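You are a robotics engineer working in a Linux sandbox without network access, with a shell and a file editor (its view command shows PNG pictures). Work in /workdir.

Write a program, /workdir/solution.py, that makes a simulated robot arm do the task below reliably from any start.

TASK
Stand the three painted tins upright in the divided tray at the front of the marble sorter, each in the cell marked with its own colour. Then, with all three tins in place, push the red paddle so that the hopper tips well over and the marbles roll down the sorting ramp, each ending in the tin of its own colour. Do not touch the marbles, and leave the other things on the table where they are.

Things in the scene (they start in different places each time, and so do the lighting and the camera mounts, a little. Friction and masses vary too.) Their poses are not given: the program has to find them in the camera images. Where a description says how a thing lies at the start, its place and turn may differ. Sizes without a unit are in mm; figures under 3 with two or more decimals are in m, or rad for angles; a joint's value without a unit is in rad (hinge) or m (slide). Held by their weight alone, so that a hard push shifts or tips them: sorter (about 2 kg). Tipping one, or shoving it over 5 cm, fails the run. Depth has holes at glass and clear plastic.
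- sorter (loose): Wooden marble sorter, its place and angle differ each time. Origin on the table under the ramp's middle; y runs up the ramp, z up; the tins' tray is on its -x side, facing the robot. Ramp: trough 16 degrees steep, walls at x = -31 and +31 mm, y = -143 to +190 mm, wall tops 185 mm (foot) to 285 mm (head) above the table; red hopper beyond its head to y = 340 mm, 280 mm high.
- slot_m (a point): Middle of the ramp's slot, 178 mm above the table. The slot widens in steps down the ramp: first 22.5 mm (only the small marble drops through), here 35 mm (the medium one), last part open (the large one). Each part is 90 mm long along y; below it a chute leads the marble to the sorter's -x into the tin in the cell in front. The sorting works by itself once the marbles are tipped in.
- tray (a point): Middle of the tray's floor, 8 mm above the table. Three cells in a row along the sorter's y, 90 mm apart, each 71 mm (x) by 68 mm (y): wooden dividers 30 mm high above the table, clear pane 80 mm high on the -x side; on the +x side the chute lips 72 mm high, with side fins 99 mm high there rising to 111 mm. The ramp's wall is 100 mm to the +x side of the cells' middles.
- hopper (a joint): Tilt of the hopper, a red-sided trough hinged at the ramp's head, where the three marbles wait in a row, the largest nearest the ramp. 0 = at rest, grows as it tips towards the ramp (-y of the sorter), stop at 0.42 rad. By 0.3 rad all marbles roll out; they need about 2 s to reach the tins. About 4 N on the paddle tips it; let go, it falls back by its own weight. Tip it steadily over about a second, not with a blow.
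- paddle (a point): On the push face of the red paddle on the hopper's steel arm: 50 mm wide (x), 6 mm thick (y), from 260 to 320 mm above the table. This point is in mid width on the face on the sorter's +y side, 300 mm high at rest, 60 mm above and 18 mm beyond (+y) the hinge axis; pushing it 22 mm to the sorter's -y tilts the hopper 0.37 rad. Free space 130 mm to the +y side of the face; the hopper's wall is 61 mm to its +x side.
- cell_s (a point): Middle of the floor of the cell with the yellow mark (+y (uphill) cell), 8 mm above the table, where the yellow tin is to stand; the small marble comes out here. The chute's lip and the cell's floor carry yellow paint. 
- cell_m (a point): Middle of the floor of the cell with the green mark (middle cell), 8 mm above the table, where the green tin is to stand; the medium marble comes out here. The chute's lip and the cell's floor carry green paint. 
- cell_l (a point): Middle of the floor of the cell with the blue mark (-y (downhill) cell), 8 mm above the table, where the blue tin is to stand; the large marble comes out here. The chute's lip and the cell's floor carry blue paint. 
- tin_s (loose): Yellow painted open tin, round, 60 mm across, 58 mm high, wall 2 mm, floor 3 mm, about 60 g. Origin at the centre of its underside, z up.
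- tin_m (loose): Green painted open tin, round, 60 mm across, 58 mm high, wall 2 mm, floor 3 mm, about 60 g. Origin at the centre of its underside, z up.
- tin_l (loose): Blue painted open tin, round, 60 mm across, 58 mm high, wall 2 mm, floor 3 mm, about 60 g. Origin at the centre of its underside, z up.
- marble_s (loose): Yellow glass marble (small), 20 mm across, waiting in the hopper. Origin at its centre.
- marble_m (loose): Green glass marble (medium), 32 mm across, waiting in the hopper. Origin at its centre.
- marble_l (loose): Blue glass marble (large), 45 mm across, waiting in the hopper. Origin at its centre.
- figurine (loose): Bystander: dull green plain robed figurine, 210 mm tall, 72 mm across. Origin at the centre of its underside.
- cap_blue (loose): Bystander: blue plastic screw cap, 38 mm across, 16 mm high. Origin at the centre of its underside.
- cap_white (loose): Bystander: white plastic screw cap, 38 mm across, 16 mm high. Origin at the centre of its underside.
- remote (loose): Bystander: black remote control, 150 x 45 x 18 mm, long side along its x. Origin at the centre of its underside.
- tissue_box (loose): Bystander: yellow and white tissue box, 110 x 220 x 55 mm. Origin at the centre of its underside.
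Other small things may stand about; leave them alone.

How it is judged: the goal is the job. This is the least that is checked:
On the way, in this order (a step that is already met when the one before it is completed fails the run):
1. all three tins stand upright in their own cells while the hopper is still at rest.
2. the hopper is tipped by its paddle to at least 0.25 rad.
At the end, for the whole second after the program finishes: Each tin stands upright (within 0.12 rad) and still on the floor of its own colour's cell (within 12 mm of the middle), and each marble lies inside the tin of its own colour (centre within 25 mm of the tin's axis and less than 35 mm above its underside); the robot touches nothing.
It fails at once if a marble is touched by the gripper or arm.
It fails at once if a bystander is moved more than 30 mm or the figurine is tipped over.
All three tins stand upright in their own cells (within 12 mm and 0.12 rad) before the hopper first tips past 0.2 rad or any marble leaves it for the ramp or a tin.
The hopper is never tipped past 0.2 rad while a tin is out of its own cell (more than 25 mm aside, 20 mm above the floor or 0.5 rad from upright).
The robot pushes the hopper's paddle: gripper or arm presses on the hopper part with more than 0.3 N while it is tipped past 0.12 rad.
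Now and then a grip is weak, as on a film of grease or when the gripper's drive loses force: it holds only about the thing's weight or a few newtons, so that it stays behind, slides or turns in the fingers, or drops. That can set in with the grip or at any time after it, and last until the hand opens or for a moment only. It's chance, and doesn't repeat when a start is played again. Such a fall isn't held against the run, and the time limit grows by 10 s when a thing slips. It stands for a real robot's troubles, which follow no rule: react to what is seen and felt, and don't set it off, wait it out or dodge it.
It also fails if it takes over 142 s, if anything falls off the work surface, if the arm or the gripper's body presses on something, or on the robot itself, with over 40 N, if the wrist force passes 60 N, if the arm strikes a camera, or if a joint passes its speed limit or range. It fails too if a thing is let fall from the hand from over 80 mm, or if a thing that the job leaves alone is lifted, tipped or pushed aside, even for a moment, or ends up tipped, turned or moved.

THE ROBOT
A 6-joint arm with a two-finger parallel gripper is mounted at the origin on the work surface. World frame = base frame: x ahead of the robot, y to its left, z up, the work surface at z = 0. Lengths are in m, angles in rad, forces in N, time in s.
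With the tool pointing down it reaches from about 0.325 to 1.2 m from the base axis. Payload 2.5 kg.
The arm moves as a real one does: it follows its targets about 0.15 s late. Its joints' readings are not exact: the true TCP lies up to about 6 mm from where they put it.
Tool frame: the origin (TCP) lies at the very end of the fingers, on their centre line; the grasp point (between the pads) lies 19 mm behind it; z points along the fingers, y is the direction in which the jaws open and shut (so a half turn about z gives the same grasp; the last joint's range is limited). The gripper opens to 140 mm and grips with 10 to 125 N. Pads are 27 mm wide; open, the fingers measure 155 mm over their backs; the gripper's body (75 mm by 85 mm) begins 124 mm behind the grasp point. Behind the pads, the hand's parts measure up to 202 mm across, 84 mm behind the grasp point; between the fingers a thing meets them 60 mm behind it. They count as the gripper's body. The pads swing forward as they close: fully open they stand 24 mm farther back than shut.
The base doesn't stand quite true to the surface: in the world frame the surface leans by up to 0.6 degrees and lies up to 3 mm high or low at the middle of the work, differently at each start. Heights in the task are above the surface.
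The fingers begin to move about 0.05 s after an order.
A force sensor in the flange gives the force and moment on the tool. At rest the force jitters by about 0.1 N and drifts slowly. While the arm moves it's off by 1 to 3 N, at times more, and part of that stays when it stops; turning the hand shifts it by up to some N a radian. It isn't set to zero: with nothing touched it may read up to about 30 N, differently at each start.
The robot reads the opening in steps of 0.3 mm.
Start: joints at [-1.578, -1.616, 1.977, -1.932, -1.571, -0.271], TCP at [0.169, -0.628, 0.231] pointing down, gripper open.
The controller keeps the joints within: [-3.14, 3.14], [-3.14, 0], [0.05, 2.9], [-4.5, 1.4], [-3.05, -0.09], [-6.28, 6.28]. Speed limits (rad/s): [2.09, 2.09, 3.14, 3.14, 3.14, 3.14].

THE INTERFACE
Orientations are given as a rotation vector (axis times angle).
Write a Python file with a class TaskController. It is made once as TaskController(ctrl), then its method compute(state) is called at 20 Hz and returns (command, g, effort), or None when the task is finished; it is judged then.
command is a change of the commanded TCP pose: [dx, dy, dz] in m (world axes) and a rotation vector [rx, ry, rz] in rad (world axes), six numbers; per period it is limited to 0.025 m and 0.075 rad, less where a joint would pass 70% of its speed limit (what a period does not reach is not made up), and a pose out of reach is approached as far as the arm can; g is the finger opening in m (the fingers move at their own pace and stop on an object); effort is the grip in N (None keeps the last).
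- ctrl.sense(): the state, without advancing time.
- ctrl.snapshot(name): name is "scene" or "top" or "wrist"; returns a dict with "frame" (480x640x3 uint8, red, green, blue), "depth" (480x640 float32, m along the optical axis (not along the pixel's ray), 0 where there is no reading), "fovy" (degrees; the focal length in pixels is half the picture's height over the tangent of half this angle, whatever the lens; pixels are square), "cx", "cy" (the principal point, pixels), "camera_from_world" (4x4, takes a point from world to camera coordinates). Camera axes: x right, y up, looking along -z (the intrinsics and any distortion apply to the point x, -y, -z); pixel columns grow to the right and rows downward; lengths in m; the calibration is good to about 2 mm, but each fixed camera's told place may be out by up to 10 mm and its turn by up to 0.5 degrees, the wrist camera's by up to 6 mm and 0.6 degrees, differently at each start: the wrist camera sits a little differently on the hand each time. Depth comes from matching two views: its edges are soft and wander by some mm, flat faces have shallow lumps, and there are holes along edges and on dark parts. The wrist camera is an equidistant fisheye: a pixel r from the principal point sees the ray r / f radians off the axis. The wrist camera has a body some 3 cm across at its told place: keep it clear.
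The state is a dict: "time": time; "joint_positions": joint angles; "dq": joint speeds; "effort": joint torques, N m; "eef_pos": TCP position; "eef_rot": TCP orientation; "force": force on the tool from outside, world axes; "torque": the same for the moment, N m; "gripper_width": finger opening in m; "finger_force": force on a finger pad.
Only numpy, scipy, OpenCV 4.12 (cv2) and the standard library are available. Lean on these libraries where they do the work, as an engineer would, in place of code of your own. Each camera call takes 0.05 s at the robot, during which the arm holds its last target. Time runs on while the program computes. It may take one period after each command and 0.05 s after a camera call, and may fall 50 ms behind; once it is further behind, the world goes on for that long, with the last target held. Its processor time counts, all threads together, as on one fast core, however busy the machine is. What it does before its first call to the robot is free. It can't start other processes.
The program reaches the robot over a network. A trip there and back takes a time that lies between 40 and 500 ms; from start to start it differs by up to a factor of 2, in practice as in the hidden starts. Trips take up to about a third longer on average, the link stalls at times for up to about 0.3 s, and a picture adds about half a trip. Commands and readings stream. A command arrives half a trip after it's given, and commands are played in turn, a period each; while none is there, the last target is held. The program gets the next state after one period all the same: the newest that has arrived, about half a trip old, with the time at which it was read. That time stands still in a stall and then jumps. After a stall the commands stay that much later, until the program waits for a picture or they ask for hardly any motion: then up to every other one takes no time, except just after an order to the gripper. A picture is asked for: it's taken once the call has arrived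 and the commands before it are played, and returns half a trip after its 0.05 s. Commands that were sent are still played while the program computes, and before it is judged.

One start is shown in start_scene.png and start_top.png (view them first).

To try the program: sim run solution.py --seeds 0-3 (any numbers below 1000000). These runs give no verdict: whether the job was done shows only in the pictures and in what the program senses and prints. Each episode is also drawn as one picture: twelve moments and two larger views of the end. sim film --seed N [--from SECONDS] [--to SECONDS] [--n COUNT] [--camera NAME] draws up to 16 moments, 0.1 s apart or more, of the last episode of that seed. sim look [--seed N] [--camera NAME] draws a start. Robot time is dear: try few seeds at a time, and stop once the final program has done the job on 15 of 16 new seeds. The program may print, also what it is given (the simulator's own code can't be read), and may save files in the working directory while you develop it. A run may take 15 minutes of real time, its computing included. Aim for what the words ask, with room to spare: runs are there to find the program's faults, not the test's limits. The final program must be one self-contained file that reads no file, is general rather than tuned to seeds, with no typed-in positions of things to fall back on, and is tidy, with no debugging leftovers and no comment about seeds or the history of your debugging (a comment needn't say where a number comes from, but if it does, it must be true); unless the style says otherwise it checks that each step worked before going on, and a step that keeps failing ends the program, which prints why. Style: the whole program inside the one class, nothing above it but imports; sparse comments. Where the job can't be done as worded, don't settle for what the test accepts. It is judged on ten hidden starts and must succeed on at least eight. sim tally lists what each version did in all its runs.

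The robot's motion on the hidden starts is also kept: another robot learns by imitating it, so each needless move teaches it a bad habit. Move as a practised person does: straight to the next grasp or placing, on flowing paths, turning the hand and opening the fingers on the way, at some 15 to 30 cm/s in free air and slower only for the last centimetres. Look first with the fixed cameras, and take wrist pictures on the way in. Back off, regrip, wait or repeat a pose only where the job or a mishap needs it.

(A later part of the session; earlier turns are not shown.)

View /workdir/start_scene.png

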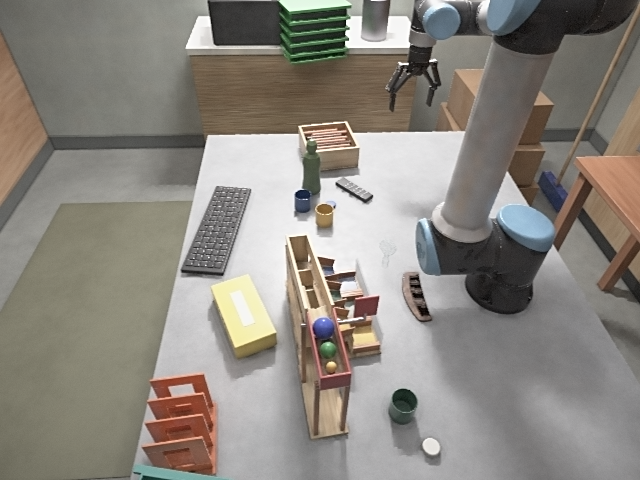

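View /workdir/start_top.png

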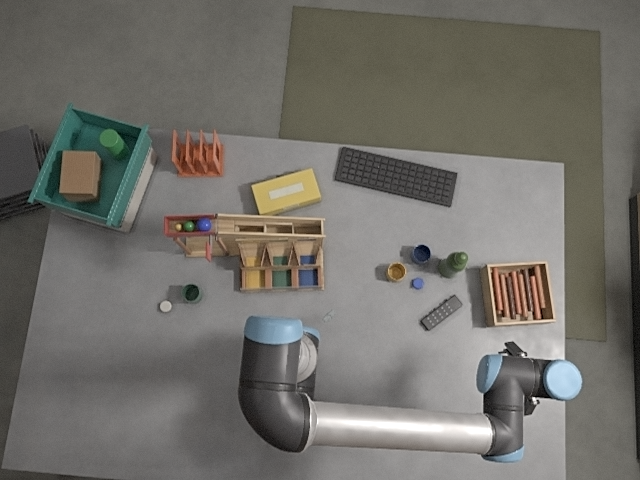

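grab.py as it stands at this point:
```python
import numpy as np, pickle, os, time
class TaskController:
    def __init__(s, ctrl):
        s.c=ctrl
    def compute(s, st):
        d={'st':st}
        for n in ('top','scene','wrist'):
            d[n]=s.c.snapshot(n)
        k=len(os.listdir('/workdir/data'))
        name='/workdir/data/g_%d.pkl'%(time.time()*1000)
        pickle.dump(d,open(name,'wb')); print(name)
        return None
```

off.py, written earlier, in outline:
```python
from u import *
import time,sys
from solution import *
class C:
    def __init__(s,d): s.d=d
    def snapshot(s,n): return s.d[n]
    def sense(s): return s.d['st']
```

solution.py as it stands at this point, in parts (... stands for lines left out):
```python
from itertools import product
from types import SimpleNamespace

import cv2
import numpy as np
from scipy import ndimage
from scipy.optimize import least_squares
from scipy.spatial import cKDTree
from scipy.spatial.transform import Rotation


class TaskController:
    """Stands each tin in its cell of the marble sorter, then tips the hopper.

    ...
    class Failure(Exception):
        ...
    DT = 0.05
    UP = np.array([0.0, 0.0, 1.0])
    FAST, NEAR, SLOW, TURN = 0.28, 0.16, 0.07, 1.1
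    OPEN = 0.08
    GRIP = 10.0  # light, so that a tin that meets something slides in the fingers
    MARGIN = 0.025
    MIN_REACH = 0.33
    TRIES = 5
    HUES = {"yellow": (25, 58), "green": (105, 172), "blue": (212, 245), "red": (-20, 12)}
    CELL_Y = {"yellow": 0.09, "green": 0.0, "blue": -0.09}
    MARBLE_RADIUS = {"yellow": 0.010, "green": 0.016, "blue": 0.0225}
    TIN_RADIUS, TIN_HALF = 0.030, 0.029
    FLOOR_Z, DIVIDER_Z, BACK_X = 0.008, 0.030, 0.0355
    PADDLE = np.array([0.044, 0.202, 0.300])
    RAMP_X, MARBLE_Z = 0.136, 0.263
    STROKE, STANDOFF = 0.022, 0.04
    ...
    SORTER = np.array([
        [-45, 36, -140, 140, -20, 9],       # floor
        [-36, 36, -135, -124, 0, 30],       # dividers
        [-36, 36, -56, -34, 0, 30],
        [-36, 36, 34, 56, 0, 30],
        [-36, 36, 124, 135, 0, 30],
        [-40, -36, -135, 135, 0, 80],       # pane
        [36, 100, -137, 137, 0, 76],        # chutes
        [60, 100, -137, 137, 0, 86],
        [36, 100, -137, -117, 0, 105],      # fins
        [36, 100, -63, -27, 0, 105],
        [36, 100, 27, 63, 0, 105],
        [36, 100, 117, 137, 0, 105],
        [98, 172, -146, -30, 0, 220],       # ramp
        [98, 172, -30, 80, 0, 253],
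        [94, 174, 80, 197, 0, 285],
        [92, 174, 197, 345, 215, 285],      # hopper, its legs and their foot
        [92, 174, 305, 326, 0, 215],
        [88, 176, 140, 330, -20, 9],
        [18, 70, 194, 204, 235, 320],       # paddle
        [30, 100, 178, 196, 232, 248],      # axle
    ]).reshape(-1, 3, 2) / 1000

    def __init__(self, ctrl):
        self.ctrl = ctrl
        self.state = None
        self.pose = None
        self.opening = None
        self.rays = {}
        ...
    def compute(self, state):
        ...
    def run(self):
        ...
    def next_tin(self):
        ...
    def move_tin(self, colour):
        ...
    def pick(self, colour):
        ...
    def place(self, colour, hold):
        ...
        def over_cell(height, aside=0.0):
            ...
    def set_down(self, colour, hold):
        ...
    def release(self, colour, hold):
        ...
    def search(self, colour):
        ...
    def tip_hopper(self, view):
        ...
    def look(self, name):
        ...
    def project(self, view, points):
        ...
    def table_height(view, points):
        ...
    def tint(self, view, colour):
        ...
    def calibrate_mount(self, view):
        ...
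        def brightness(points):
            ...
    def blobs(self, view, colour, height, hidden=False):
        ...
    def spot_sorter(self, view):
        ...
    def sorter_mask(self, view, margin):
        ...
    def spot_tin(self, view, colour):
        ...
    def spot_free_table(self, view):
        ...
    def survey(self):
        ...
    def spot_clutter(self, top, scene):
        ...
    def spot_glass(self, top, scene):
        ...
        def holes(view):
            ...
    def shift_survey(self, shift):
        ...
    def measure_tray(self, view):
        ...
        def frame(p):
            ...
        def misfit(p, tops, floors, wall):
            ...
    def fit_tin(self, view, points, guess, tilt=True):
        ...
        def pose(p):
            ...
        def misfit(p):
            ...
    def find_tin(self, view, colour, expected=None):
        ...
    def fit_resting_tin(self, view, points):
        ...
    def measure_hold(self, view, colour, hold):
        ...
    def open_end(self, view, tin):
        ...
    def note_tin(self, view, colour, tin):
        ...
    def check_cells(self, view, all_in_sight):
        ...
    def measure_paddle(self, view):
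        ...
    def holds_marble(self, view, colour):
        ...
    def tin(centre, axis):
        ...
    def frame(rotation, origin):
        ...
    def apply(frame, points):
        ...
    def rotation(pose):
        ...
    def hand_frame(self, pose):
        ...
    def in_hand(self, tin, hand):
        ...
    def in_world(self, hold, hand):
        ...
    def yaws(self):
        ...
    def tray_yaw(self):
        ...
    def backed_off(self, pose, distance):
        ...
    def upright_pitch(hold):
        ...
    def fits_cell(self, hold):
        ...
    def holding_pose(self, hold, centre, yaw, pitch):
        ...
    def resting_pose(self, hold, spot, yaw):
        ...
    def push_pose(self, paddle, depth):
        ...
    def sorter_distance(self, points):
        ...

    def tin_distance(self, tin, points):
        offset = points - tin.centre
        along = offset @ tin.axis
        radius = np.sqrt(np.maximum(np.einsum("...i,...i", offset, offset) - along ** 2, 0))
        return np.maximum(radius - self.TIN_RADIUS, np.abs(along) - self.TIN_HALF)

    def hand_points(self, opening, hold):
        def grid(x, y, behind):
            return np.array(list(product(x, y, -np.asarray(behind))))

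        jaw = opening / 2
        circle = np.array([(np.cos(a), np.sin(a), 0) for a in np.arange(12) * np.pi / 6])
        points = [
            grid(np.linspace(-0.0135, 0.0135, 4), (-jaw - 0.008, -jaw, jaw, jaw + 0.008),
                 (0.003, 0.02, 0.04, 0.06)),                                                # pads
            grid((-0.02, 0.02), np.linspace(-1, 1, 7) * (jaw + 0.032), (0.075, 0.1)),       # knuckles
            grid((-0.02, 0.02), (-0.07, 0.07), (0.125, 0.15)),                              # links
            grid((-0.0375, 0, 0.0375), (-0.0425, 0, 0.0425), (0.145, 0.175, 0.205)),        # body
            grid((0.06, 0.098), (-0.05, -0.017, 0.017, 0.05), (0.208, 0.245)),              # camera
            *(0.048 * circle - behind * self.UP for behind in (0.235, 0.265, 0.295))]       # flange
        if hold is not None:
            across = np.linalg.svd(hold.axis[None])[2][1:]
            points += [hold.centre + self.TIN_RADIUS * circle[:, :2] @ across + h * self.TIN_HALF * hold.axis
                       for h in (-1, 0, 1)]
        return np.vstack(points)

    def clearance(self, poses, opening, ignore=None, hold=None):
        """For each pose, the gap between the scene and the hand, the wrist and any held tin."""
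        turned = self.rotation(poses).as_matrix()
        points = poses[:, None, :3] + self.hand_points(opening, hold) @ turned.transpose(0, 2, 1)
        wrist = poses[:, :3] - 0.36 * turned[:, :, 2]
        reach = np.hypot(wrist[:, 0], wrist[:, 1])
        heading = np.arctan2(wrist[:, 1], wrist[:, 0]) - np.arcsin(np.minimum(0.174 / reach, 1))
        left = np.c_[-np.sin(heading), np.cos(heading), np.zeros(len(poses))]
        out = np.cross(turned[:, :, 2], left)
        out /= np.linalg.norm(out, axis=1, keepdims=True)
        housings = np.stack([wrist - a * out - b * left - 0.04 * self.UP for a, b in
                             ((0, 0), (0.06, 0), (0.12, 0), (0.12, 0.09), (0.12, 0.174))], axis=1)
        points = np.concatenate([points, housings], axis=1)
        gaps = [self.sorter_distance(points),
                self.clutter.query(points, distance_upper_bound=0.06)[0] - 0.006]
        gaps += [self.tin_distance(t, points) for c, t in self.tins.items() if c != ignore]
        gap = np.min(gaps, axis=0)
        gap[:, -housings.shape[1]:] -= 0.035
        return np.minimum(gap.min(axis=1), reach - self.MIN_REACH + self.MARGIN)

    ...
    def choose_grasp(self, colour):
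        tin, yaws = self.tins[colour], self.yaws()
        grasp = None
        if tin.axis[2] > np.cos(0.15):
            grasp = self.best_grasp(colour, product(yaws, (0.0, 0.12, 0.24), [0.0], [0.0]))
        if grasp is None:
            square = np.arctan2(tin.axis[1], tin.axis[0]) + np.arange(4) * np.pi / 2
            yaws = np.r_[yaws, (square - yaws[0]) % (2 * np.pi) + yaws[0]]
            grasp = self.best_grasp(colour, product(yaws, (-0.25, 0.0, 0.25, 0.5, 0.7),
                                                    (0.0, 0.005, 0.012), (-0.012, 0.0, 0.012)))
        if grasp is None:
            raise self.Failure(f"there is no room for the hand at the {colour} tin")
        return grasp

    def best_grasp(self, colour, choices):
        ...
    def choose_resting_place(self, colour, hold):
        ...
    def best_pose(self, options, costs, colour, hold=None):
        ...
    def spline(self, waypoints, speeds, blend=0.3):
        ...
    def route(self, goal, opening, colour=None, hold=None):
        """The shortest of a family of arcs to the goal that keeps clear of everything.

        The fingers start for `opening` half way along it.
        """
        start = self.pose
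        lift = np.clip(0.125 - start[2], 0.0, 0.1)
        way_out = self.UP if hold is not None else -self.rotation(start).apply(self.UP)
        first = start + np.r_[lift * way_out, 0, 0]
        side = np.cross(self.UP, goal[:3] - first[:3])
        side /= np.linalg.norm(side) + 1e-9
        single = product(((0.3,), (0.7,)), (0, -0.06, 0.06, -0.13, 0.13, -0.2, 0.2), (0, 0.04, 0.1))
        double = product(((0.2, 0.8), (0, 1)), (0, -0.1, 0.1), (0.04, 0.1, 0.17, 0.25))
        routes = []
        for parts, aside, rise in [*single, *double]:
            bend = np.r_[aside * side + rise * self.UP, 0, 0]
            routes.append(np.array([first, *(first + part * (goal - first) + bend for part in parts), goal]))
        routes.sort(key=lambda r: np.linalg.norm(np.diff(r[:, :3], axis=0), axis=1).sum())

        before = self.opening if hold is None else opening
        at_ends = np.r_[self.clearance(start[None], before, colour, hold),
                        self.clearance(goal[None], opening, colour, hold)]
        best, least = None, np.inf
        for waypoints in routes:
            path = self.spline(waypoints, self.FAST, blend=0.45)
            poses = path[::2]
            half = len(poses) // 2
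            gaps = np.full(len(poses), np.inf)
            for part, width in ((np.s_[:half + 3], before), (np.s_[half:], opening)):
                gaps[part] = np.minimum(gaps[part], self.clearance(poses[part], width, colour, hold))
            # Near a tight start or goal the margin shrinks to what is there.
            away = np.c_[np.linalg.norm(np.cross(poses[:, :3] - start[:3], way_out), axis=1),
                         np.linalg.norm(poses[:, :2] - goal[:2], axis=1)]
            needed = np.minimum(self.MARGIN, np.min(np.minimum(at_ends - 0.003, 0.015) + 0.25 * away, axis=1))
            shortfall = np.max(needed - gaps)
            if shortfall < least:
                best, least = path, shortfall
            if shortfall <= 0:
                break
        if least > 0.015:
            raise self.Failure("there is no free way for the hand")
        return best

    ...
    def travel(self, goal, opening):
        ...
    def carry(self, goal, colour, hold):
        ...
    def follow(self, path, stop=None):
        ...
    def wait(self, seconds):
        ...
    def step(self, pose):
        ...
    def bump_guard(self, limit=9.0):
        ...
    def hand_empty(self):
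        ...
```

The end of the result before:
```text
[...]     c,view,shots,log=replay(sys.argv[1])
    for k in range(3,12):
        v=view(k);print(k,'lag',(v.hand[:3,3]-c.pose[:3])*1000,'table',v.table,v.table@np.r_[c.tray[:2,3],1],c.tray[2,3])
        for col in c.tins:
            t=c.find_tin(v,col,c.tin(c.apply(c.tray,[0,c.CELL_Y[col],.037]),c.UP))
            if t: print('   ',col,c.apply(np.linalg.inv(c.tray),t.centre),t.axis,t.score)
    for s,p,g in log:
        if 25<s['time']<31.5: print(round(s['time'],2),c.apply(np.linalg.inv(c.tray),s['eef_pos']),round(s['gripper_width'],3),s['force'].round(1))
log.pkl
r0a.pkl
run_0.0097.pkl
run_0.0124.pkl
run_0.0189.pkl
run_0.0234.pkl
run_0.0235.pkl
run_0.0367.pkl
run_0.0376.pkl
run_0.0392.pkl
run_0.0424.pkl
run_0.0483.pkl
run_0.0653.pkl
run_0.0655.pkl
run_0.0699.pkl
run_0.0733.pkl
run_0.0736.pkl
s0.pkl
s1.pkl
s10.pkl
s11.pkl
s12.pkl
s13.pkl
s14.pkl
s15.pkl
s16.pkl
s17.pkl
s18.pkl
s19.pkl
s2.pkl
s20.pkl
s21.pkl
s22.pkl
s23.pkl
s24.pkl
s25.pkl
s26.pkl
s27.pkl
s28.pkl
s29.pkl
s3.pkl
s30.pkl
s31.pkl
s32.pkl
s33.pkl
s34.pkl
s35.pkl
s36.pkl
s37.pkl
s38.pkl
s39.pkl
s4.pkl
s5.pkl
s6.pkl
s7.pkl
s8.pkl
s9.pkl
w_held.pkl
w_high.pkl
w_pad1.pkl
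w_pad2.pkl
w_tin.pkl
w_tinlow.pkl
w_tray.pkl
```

```bash
cd /workdir && cat u.py; sim run grab.py --seeds 101 | tail -6; mv data/g_*.pkl data/s101.pkl
cat > t13.py <<'E'
from off import *
np.set_printoptions(precision=3,suppress=True,linewidth=200)
c,d=make(101);c.opening=.14
T=lambda p:c.apply(np.linalg.inv(c.tray),p)
for k,t in c.tins.items(): print(k,T(t.centre))
k='blue';c.pose=np.r_[c.apply(c.tray,[0,.09,.037]),c.tray_yaw(),0];c.opening=.08
g=c.choose_grasp(k);print('grasp',T(g[:3]),g[3]-c.tray_yaw(),g[4],[c.clearance(c.backed_off(g,b)[None],.08,k) for b in(0,.03,.08,.12)])
c.pose=g;h=c.in_hand(c.tins[k],c.hand_frame(g))
P=c.holding_pose(h,c.apply(c.tray,[0,c.CELL_Y[k],.037+.115]),c.tray_yaw(),c.upright_pitch(h))
p=c.route(P,.06,k,h)
for q,x in zip(p,c.clearance(p,.06,k,h)): print(T(q[:3]),'%.2f %.2f gap %.3f'%(q[3]-c.tray_yaw(),q[4],x))
E
python3 t13.py
```

```text
import pickle,cv2,numpy as np
def load(i): return pickle.load(open(f'data/s{i}.pkl','rb'))
def rays(s,fish=False):
    f=240/np.tan(np.radians(s['fovy'])/2)
    v,u=np.mgrid[:480,:640]
    x=(u-s['cx'])/f;y=(v-s['cy'])/f
    if fish:
        r=np.hypot(x,y)+1e-9;k=np.tan(r)/r;x=x*k;y=y*k
    return np.dstack([x,-y,-np.ones_like(x)])
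def cloud(s,fish=False):
    T=np.linalg.inv(s['camera_from_world'])
    return (rays(s,fish)*s['depth'][...,None])@T[:3,:3].T+T[:3,3]
def hcol(z,lo,hi,valid):
    c=cv2.applyColorMap(np.uint8(np.clip((z-lo)/(hi-lo),0,1)*255),cv2.COLORMAP_TURBO);c[~valid]=0;return c
def proj(s,P,fish=True):
    f=240/np.tan(np.radians(s['fovy'])/2);T=s['camera_from_world'];c=(P@T[:3,:3].T+T[:3,3])*[1,-1,-1]
    xy=c[...,:2]/c[...,2:]
    if fish:
        r=np.linalg.norm(xy,axis=-1,keepdims=True)+1e-9;xy=xy*np.arctan(r)/r
    return xy*f+[s['cx'],s['cy']]
def plane(P,s):
    m=(s['depth']>0)&(abs(P[...,2])<.015);Q=P[m][::5]
    for t in (.005,.003,.002,.002):
        c=np.linalg.lstsq(np.c_[Q[:,:2],np.ones(len(Q))],Q[:,2],rcond=None)[0];r=Q[:,2]-Q[:,:2]@c[:2]-c[2];Q=Q[abs(r)<t]
    return c,r.std()
def grid(im,x0,y0,k,step=10):
    o=im.copy();H,W=im.shape[:2]
    for x in range(int(np.ceil(x0/step))*step,int(x0+W/k),step):
        cv2.line(o,(int((x-x0)*k),0),(int((x-x0)*k),H),(255,255,255));cv2.putText(im,str(x),(int((x-x0)*k)-10,10),0,.35,(0,255,255))
    for y in range(int(np.ceil(y0/step))*step,int(y0+H/k),step):
        cv2.line(o,(0,int((y-y0)*k)),(W,int((y-y0)*k)),(255,255,255));cv2.putText(im,str(y),(0,int((y-y0)*k)+3),0,.35,(0,255,255))
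    return cv2.addWeighted(im,.85,o,.15,0)
seed 101: ran (2.76 s)
  peaks (forces smoothed over 0.04 s; joint_speed as a share of its limit): {'wrist_N': 0.04, 'joint_speed': 0.0}
  printed:
    /workdir/data/g_1799222828042.pkl
1 run
yellow [-0.042 -0.424  0.029]
green [ 0.009 -0.277  0.029]
blue [0.033 0.204 0.029]
grasp [0.033 0.204 0.029] -0.75 0.24 [array([0.006]), array([0.009]), array([0.012]), array([0.019])]
[0.033 0.204 0.029] -0.75 0.24 gap 0.006
[0.033 0.204 0.031] -0.75 0.24 gap 0.006
[0.033 0.204 0.034] -0.75 0.24 gap 0.006
[0.033 0.204 0.039] -0.75 0.24 gap 0.006
[0.033 0.204 0.048] -0.75 0.24 gap 0.006
[0.033 0.204 0.059] -0.75 0.24 gap 0.004
[0.033 0.204 0.071] -0.75 0.24 gap 0.004
[0.033 0.204 0.085] -0.75 0.24 gap 0.000
[0.033 0.204 0.099] -0.75 0.24 gap -0.001
[0.033 0.204 0.113] -0.75 0.24 gap -0.001
[0.033 0.204 0.127] -0.75 0.24 gap -0.001
[0.033 0.204 0.141] -0.75 0.24 gap -0.001
[0.033 0.204 0.155] -0.75 0.24 gap -0.001
[0.033 0.204 0.169] -0.75 0.24 gap -0.001
[0.033 0.204 0.183] -0.75 0.24 gap -0.001
[0.033 0.204 0.197] -0.75 0.24 gap -0.001
[0.033 0.204 0.211] -0.75 0.24 gap -0.006
[0.033 0.204 0.225] -0.75 0.24 gap -0.003
[0.033 0.204 0.239] -0.75 0.24 gap -0.006
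[0.033 0.204 0.253] -0.75 0.24 gap -0.003
[0.033 0.204 0.267] -0.75 0.24 gap -0.006
[0.033 0.204 0.281] -0.75 0.24 gap -0.003
[0.033 0.204 0.295] -0.75 0.24 gap -0.003
[0.033 0.204 0.309] -0.75 0.24 gap -0.003
[0.033 0.204 0.323] -0.75 0.24 gap -0.003
[0.033 0.204 0.336] -0.75 0.24 gap -0.003
[0.033 0.202 0.349] -0.74 0.24 gap -0.000
[0.032 0.198 0.359] -0.73 0.24 gap 0.011
[0.032 0.192 0.368] -0.72 0.24 gap 0.019
[0.031 0.183 0.373] -0.70 0.24 gap 0.024
[0.029 0.171 0.377] -0.67 0.24 gap 0.028
[0.028 0.158 0.379] -0.63 0.24 gap 0.031
[0.026 0.145 0.38 ] -0.60 0.24 gap 0.037
[0.025 0.131 0.382] -0.56 0.24 gap 0.047
[0.023 0.117 0.383] -0.53 0.24 gap 0.058
[0.022 0.103 0.384] -0.49 0.24 gap 0.070
[0.02  0.089 0.386] -0.46 0.24 gap 0.083
[0.019 0.076 0.387] -0.42 0.24 gap 0.086
[0.017 0.062 0.388] -0.39 0.24 gap 0.089
[0.016 0.048 0.389] -0.35 0.24 gap 0.093
[0.014 0.034 0.391] -0.32 0.24 gap 0.088
[0.012 0.02  0.392] -0.28 0.24 gap 0.083
[0.011 0.006 0.393] -0.25 0.24 gap 0.080
[ 0.009 -0.008  0.394] -0.21 0.24 gap 0.077
[ 0.008 -0.021  0.396] -0.17 0.24 gap 0.075
[ 0.006 -0.035  0.397] -0.14 0.24 gap 0.073
[ 0.005 -0.049  0.398] -0.10 0.24 gap 0.073
[ 0.003 -0.061  0.398] -0.07 0.24 gap 0.073
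[ 0.002 -0.072  0.395] -0.05 0.24 gap 0.074
[ 0.001 -0.08   0.39 ] -0.02 0.24 gap 0.075
[ 0.    -0.086  0.382] -0.01 0.24 gap 0.076
[ 0.    -0.089  0.372] -0.00 0.24 gap 0.077
[ 0.    -0.09   0.359] -0.00 0.24 gap 0.077
[ 0.    -0.09   0.345] 0.00 0.24 gap 0.077
[ 0.    -0.09   0.331] 0.00 0.24 gap 0.077
[ 0.    -0.09   0.317] 0.00 0.24 gap 0.077
[ 0.    -0.09   0.303] 0.00 0.24 gap 0.077
[ 0.    -0.09   0.289] 0.00 0.24 gap 0.077
[ 0.    -0.09   0.275] 0.00 0.24 gap 0.073
[ 0.    -0.09   0.261] 0.00 0.24 gap 0.069
[ 0.    -0.09   0.247] 0.00 0.24 gap 0.068
[ 0.    -0.09   0.233] 0.00 0.24 gap 0.068
[ 0.    -0.09   0.219] 0.00 0.24 gap 0.068
[ 0.    -0.09   0.205] 0.00 0.24 gap 0.068
[ 0.    -0.09   0.192] 0.00 0.24 gap 0.060
[ 0.    -0.09   0.179] 0.00 0.24 gap 0.048
[ 0.    -0.09   0.169] 0.00 0.24 gap 0.038
[ 0.    -0.09   0.161] 0.00 0.24 gap 0.031
[ 0.    -0.09   0.156] 0.00 0.24 gap 0.027
[ 0.    -0.09   0.153] 0.00 0.24 gap 0.025
[ 0.    -0.09   0.152] 0.00 0.24 gap 0.024
[ 0.    -0.09   0.152] 0.00 0.24 gap 0.024
[ 0.    -0.09   0.152] 0.00 0.24 gap 0.024
```

```bash
cd /workdir && cp solution.py v75.py && cat > t14.py <<'E'
from off import *
np.set_printoptions(precision=3,suppress=True,linewidth=200)
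im=np.full((900,1400,3),255,np.uint8);P=lambda x,y:(int(700-y*1000),int(450-x*1000))
for i in [*range(40),101]:
    c,d=make(i);T=lambda p:c.apply(np.linalg.inv(c.tray),p)
    for k,t in c.tins.items():
        q=T(t.centre);cv2.circle(im,P(*q[:2]),30,{'yellow':(0,180,200),'green':(0,150,0),'blue':(255,0,0)}[k])
        g=c.choose_grasp(k);r=c.clearance(g[None],.08,k)[0]
        if r<.03 or g[4]: print(i,k,q[:2],'yaw %.2f pitch %.2f room %.3f'%(g[3]-c.tray_yaw(),g[4],r))
for b in c.SORTER: cv2.rectangle(im,P(b[0,0],b[1,0]),P(b[0,1],b[1,1]),(0,0,0))
cv2.imwrite('a.png',im)
c.tins={}
for p in (0,.12,.24,.3,.33):
    g=np.r_[c.apply(c.tray,[0,0,.038]),c.tray_yaw(),p]
    L=c.apply(np.linalg.inv(c.tray),c.apply(c.hand_frame(g),[[.0135,.04,-z] for z in np.arange(0,.07,.002)]));print(p,L[abs(L[:,2]-.08).argmin()])
E
python3 t14.py
```

View /workdir/a.png

```text
0 green [-0.013  0.263] yaw 0.00 pitch 0.24 room 0.046
1 blue [-0.01   0.297] yaw 0.00 pitch 0.12 room 0.053
2 blue [ 0.051 -0.384] yaw 0.00 pitch 0.24 room 0.037
3 green [0.011 0.269] yaw -0.25 pitch 0.24 room 0.040
8 green [ 0.067 -0.363] yaw -1.50 pitch 0.12 room 0.037
10 yellow [0.007 0.313] yaw 0.00 pitch 0.12 room 0.037
13 green [ 0.115 -0.413] yaw 1.00 pitch 0.00 room 0.028
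14 green [0.022 0.24 ] yaw -0.50 pitch 0.24 room 0.028
14 blue [ 0.011 -0.385] yaw -1.50 pitch 0.12 room 0.042
16 yellow [ 0.16  -0.204] yaw 1.75 pitch 0.00 room 0.021
18 blue [-0.006  0.279] yaw -0.25 pitch 0.12 room 0.038
19 green [ 0.235 -0.177] yaw 2.00 pitch 0.12 room 0.035
27 green [ 0.033 -0.425] yaw 1.00 pitch 0.24 room 0.034
33 yellow [-0.047  0.222] yaw -0.50 pitch 0.12 room 0.043
34 yellow [ 0.067 -0.363] yaw -1.50 pitch 0.12 room 0.030
36 green [0.002 0.274] yaw -0.50 pitch 0.12 room 0.037
36 blue [ 0.049 -0.468] yaw 0.00 pitch 0.12 room 0.037
101 blue [0.033 0.204] yaw -0.75 pitch 0.24 room 0.006
0 [-0.013  0.04   0.08 ]
0.12 [-0.019  0.04   0.08 ]
0.24 [-0.024  0.04   0.079]
0.3 [-0.027  0.04   0.08 ]
0.33 [-0.029  0.04   0.081]
```

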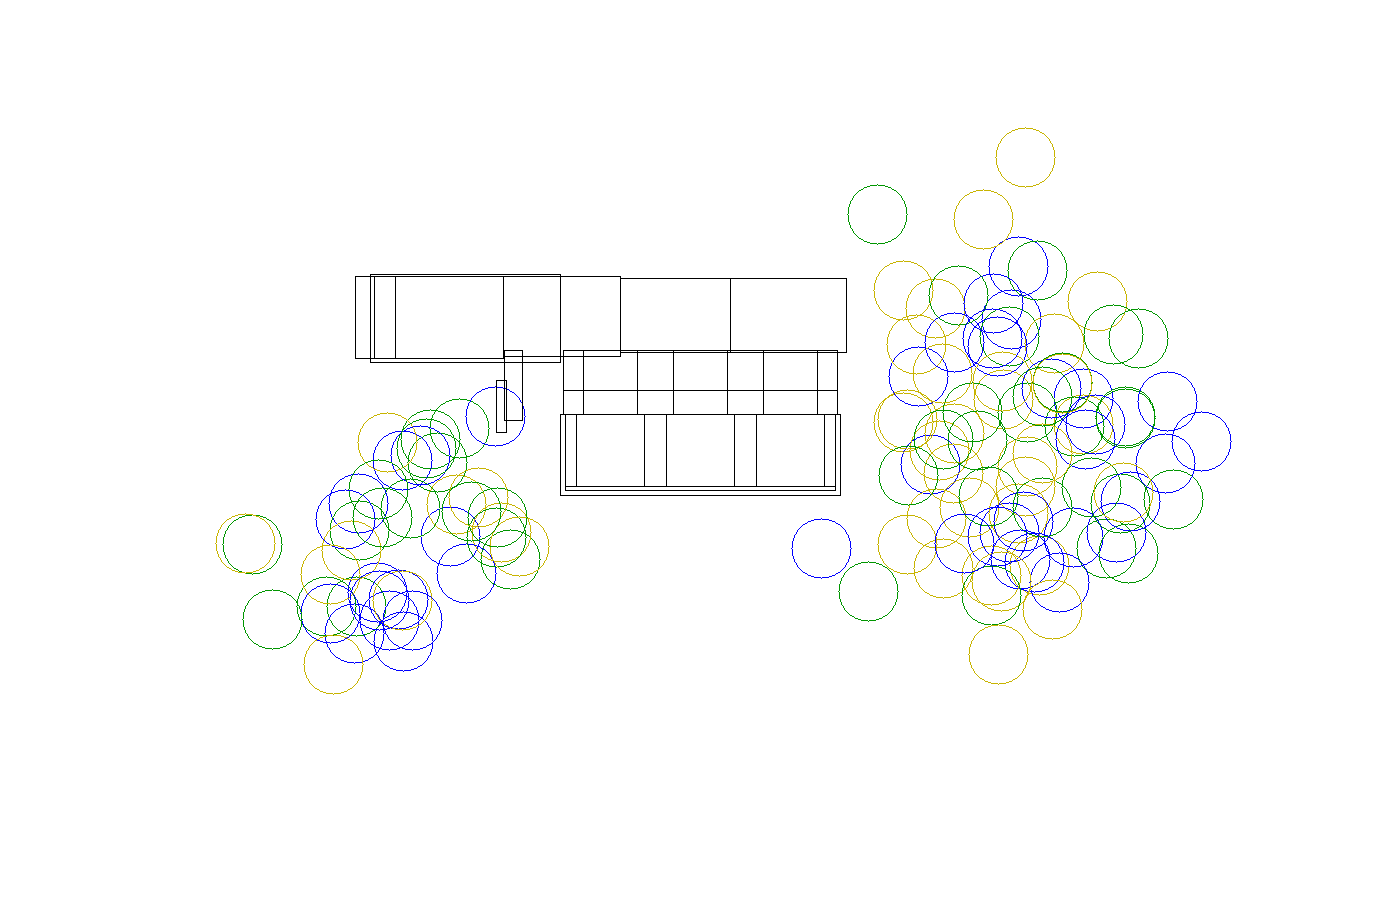

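```bash
cd /workdir && cat > ed.py <<'E'
s=open('solution.py').read()
def R(a,b):
    global s
    assert s.count(a)==1,a
    s=s.replace(a,b)
R("from scipy.spatial import cKDTree","from scipy.spatial import ConvexHull, cKDTree")
R("def hand_points(self, opening, hold):","def hand_parts(self, opening, hold):\n        \"\"\"Points on each convex part of the hand, and on any held tin, in the hand's frame.\"\"\"")
R("        points = [\n            grid(np","        parts = [\n            grid(np")
R("""            *(0.048 * circle - behind * self.UP for behind in (0.235, 0.265, 0.295))]       # flange
""","""            np.vstack([0.048 * circle - b * self.UP for b in (0.235, 0.265, 0.295)])]       # flange
""")
R("""            points += [hold.centre + self.TIN_RADIUS * circle[:, :2] @ across + h * self.TIN_HALF * hold.axis
                       for h in (-1, 0, 1)]
        return np.vstack(points)
""","""            ring = hold.centre + self.TIN_RADIUS * circle[:, :2] @ across
            parts.append(np.vstack([ring + h * self.TIN_HALF * hold.axis for h in (-1, 0, 1)]))
        return parts

    def paddle_gap(self, poses, turned, parts):
        \"\"\"The paddle is thin enough to pass between the hand's points, so it is tested against solids.\"\"\"
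        x, y, z = self.SORTER[-1]
        plate = self.apply(self.tray, list(product(np.linspace(*x, 4), y, np.linspace(*z, 6))))
        local = (plate - poses[:, None, :3]) @ turned
        hulls = [ConvexHull(part).equations for part in parts]
        return np.min([(local @ h[:, :3].T + h[:, 3]).max(axis=2) for h in hulls], axis=(0, 2))
""")
R("""        [18, 70, 194, 204, 235, 320],       # paddle
        [30, 100, 178, 196, 232, 248],      # axle
""","""        [30, 100, 178, 196, 232, 248],      # axle
        [18, 70, 194, 204, 235, 320],       # paddle
""")
R("""        points = poses[:, None, :3] + self.hand_points(opening, hold) @ turned.transpose(0, 2, 1)
""","""        parts = self.hand_parts(opening, hold)
        points = poses[:, None, :3] + np.vstack(parts) @ turned.transpose(0, 2, 1)
""")
R("""        return np.minimum(gap.min(axis=1), reach - self.MIN_REACH + self.MARGIN)
""","""        return np.min([gap.min(axis=1), self.paddle_gap(poses, turned, parts),
                       reach - self.MIN_REACH + self.MARGIN], axis=0)
""")
R("(0.0, 0.12, 0.24), [0.0]","(0.0, 0.12, 0.22, 0.31), [0.0]")
a=s.index("        lift = np.clip(0.125");b=s.index("        before = self.opening if")
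s=s[:a]+'''        lift = np.clip(0.125 - start[2], 0.0, 0.1)
        ways_out = [-self.rotation(start).apply(self.UP)]
        if hold is not None and lift > 0 and abs(start[4]) > 0.05:
            ways_out.append(self.UP)
        side = np.cross(self.UP, goal[:3] - start[:3])
        side /= np.linalg.norm(side) + 1e-9
        single = product(((0.3,), (0.7,)), (0, -0.06, 0.06, -0.13, 0.13, -0.2, 0.2), (0, 0.04, 0.1))
        double = product(((0.2, 0.8), (0, 1)), (0, -0.1, 0.1), (0.04, 0.1, 0.17, 0.25))
        routes = []
        for way_out, (parts, aside, rise) in product(ways_out, [*single, *double]):
            first = start + np.r_[lift * way_out, 0, 0]
            bend = np.r_[aside * side + rise * self.UP, 0, 0]
            middle = [first + part * (goal - first) + bend for part in parts]
            routes.append((way_out, np.array([first, *middle, goal])))
        routes.sort(key=lambda r: np.linalg.norm(np.diff(r[1][:, :3], axis=0), axis=1).sum())

'''+s[b:]
R("        for waypoints in routes:","        for way_out, waypoints in routes:")
R("""            shortfall = np.max(needed - gaps)
""","""            touch = np.maximum(np.minimum(needed, 0.003) - gaps, 0)
            shortfall = np.max(needed - gaps + 3 * touch)
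""")
open('solution.py','w').write(s)
E
python3 ed.py; python3 t13.py | head -50
cat > t15.py <<'E'
from off import *
np.set_printoptions(precision=3,suppress=True,linewidth=200)
rng=np.random.default_rng(int(sys.argv[1]))
S=[(.033,.204),(.05,.18),(.055,.22),(.055,.26),(.055,.30),(.02,.18),(0,.18),(-.04,.18),(.04,.24),(.02,.21),(.05,.36),(.12,.385),(.06,-.18),(.13,-.185),(0,-.18),(-.085,0),(-.085,.1),(.21,-.1)]
for j,(x,y) in enumerate(S):
    c,d=make(int(rng.integers(40)));k=rng.choice(list(c.tins));c.opening=.08
    c.tins[k]=c.tin(c.apply(c.tray,[x,y,.029]),c.UP)
    others=[o for o in c.tins if o!=k]
    for o in others: c.tins[o]=c.tin(c.apply(c.tray,[0,c.CELL_Y[o],.037]),c.UP)
    c.pose=np.r_[c.tins[others[0]].centre,c.tray_yaw(),0];o=[]
    def go(g,op,k=None,h=None):
        t=time.process_time();p=c.route(g,op,k,h);t=time.process_time()-t
        G=c.clearance(p,op,k,h);G=G[p[:,2]>.09]
        L=np.linalg.norm(np.diff(p[:,:3],axis=0),axis=1).sum();o.append('len%.2f top%.2f gap%2.0f cpu%.2f |'%(L,p[:,2].max(),G.min()*1000,t));c.pose=g
    try:
        t=time.process_time();g=c.choose_grasp(k);t=time.process_time()-t
        o.append('yaw %5.2f pitch %.2f room %2.0f cpu%.2f |'%(g[3]-c.tray_yaw(),g[4],1000*c.clearance(g[None],.08,k)[0],t))
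        go(c.backed_off(g,.08),.08);c.pose=g;h=c.in_hand(c.tins[k],c.hand_frame(g))
        if not c.fits_cell(h): o.append('REGRASP');go(g+[0,0,.12,0,0],.06,k,h)
        else: go(c.holding_pose(h,c.apply(c.tray,[0,c.CELL_Y[k],.152]),c.tray_yaw(),c.upright_pitch(h)),.06,k,h)
    except c.Failure as e: o.append(str(e))
    print('%6.3f %6.3f'%(x,y),' '.join(o))
E
python3 t15.py 0
```

```text
yellow [-0.042 -0.424  0.029]
green [ 0.009 -0.277  0.029]
blue [0.033 0.204 0.029]
grasp [0.033 0.204 0.029] -0.75 0.31 [array([0.015]), array([0.015]), array([0.02]), array([0.03])]
[0.033 0.204 0.029] -0.75 0.31 gap 0.015
[0.033 0.204 0.03 ] -0.75 0.31 gap 0.015
[0.032 0.205 0.033] -0.75 0.31 gap 0.015
[0.031 0.206 0.039] -0.75 0.31 gap 0.015
[0.029 0.208 0.047] -0.75 0.31 gap 0.015
[0.027 0.21  0.057] -0.75 0.31 gap 0.015
[0.024 0.213 0.069] -0.75 0.31 gap 0.015
[0.021 0.215 0.082] -0.75 0.31 gap 0.015
[0.017 0.217 0.095] -0.75 0.31 gap 0.014
[0.013 0.217 0.106] -0.74 0.31 gap 0.019
[0.008 0.214 0.116] -0.73 0.31 gap 0.020
[0.002 0.208 0.125] -0.71 0.31 gap 0.021
[-0.005  0.201  0.132] -0.69 0.31 gap 0.019
[-0.012  0.191  0.139] -0.67 0.31 gap 0.022
[-0.019  0.181  0.145] -0.64 0.31 gap 0.021
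[-0.026  0.171  0.15 ] -0.61 0.31 gap 0.021
[-0.033  0.16   0.156] -0.59 0.31 gap 0.022
[-0.039  0.15   0.16 ] -0.56 0.31 gap 0.021
[-0.043  0.138  0.164] -0.53 0.31 gap 0.025
[-0.044  0.126  0.166] -0.50 0.31 gap 0.028
[-0.044  0.113  0.167] -0.47 0.31 gap 0.033
[-0.043  0.1    0.167] -0.44 0.31 gap 0.040
[-0.04   0.087  0.166] -0.41 0.31 gap 0.035
[-0.037  0.073  0.165] -0.38 0.31 gap 0.030
[-0.034  0.06   0.164] -0.35 0.31 gap 0.027
[-0.031  0.046  0.163] -0.31 0.31 gap 0.025
[-0.028  0.032  0.162] -0.28 0.31 gap 0.023
[-0.025  0.019  0.161] -0.25 0.31 gap 0.023
[-0.022  0.005  0.16 ] -0.22 0.31 gap 0.023
[-0.018 -0.009  0.158] -0.19 0.31 gap 0.025
[-0.015 -0.022  0.157] -0.16 0.31 gap 0.027
[-0.012 -0.036  0.156] -0.13 0.31 gap 0.029
[-0.009 -0.049  0.155] -0.09 0.31 gap 0.026
[-0.006 -0.061  0.154] -0.07 0.31 gap 0.024
[-0.004 -0.072  0.153] -0.04 0.31 gap 0.024
[-0.002 -0.08   0.153] -0.02 0.31 gap 0.022
[-0.001 -0.086  0.152] -0.01 0.31 gap 0.023
[-0.    -0.089  0.152] -0.00 0.31 gap 0.023
[-0.    -0.09   0.152] -0.00 0.31 gap 0.024
[ 0.    -0.09   0.152] 0.00 0.31 gap 0.024
[ 0.    -0.09   0.152] 0.00 0.31 gap 0.024
 0.033  0.204 yaw -0.25 pitch 0.31 room 12 cpu0.05 | len0.23 top0.12 gap14 cpu0.05 | len0.34 top0.17 gap14 cpu0.19 |
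 0.050  0.180 yaw -0.75 pitch 0.50 room  3 cpu0.57 | len0.30 top0.12 gap23 cpu0.44 | REGRASP len0.12 top0.15 gap-8 cpu0.01 |
 0.055  0.220 yaw -0.75 pitch 0.31 room  3 cpu0.05 | len0.41 top0.12 gap15 cpu0.13 | len0.27 top0.15 gap11 cpu0.12 |
 0.055  0.260 yaw -0.25 pitch 0.31 room 12 cpu0.06 | len0.44 top0.15 gap15 cpu0.17 | len0.29 top0.15 gap15 cpu0.09 |
 0.055  0.300 yaw -0.25 pitch 0.22 room  9 cpu0.06 | len0.42 top0.16 gap19 cpu0.18 | len0.55 top0.15 gap17 cpu0.31 |
 0.020  0.180 yaw -0.75 pitch 0.31 room  6 cpu0.05 | len0.32 top0.12 gap14 cpu0.14 | len0.41 top0.17 gap12 cpu1.10 |
 0.000  0.180 yaw -1.00 pitch 0.31 room  9 cpu0.05 | len0.23 top0.12 gap14 cpu0.43 | there is no free way for the hand
-0.040  0.180 yaw -1.00 pitch 0.31 room 30 cpu0.06 | len0.24 top0.12 gap21 cpu0.04 | len0.39 top0.17 gap11 cpu0.10 |
 0.040  0.240 yaw -0.50 pitch 0.31 room 21 cpu0.06 | len0.36 top0.12 gap15 cpu0.16 | len0.38 top0.17 gap23 cpu0.19 |
 0.020  0.210 yaw -0.50 pitch 0.31 room 23 cpu0.05 | len0.24 top0.12 gap20 cpu0.05 | len0.43 top0.17 gap20 cpu1.10 |
 0.050  0.360 yaw -0.25 pitch 0.31 room 40 cpu0.05 | len0.44 top0.12 gap19 cpu0.14 | len0.88 top0.39 gap24 cpu1.02 |
 0.120  0.385 yaw -1.25 pitch 0.31 room 35 cpu0.05 | len0.59 top0.16 gap23 cpu0.22 | len0.51 top0.18 gap24 cpu0.40 |
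 0.060 -0.180 yaw  1.50 pitch 0.22 room 24 cpu0.05 | len0.40 top0.15 gap22 cpu0.07 | len0.24 top0.17 gap22 cpu0.06 |
 0.130 -0.185 yaw  1.50 pitch 0.22 room 25 cpu0.05 | len0.41 top0.20 gap21 cpu0.11 | len0.52 top0.18 gap24 cpu0.48 |
 0.000 -0.180 yaw  1.50 pitch 0.12 room 29 cpu0.05 | len0.37 top0.15 gap21 cpu0.03 | len0.21 top0.17 gap21 cpu0.05 |
-0.085  0.000 yaw  0.00 pitch 0.00 room 32 cpu0.05 | len0.15 top0.12 gap24 cpu0.01 | len0.21 top0.15 gap11 cpu0.01 |
-0.085  0.100 yaw  0.00 pitch 0.00 room 32 cpu0.05 | len0.15 top0.12 gap21 cpu0.01 | len0.29 top0.15 gap13 cpu0.01 |
 0.210 -0.100 yaw  3.25 pitch 0.22 room 20 cpu0.05 | len0.70 top0.29 gap19 cpu0.59 | len0.81 top0.40 gap 8 cpu1.29 |
```

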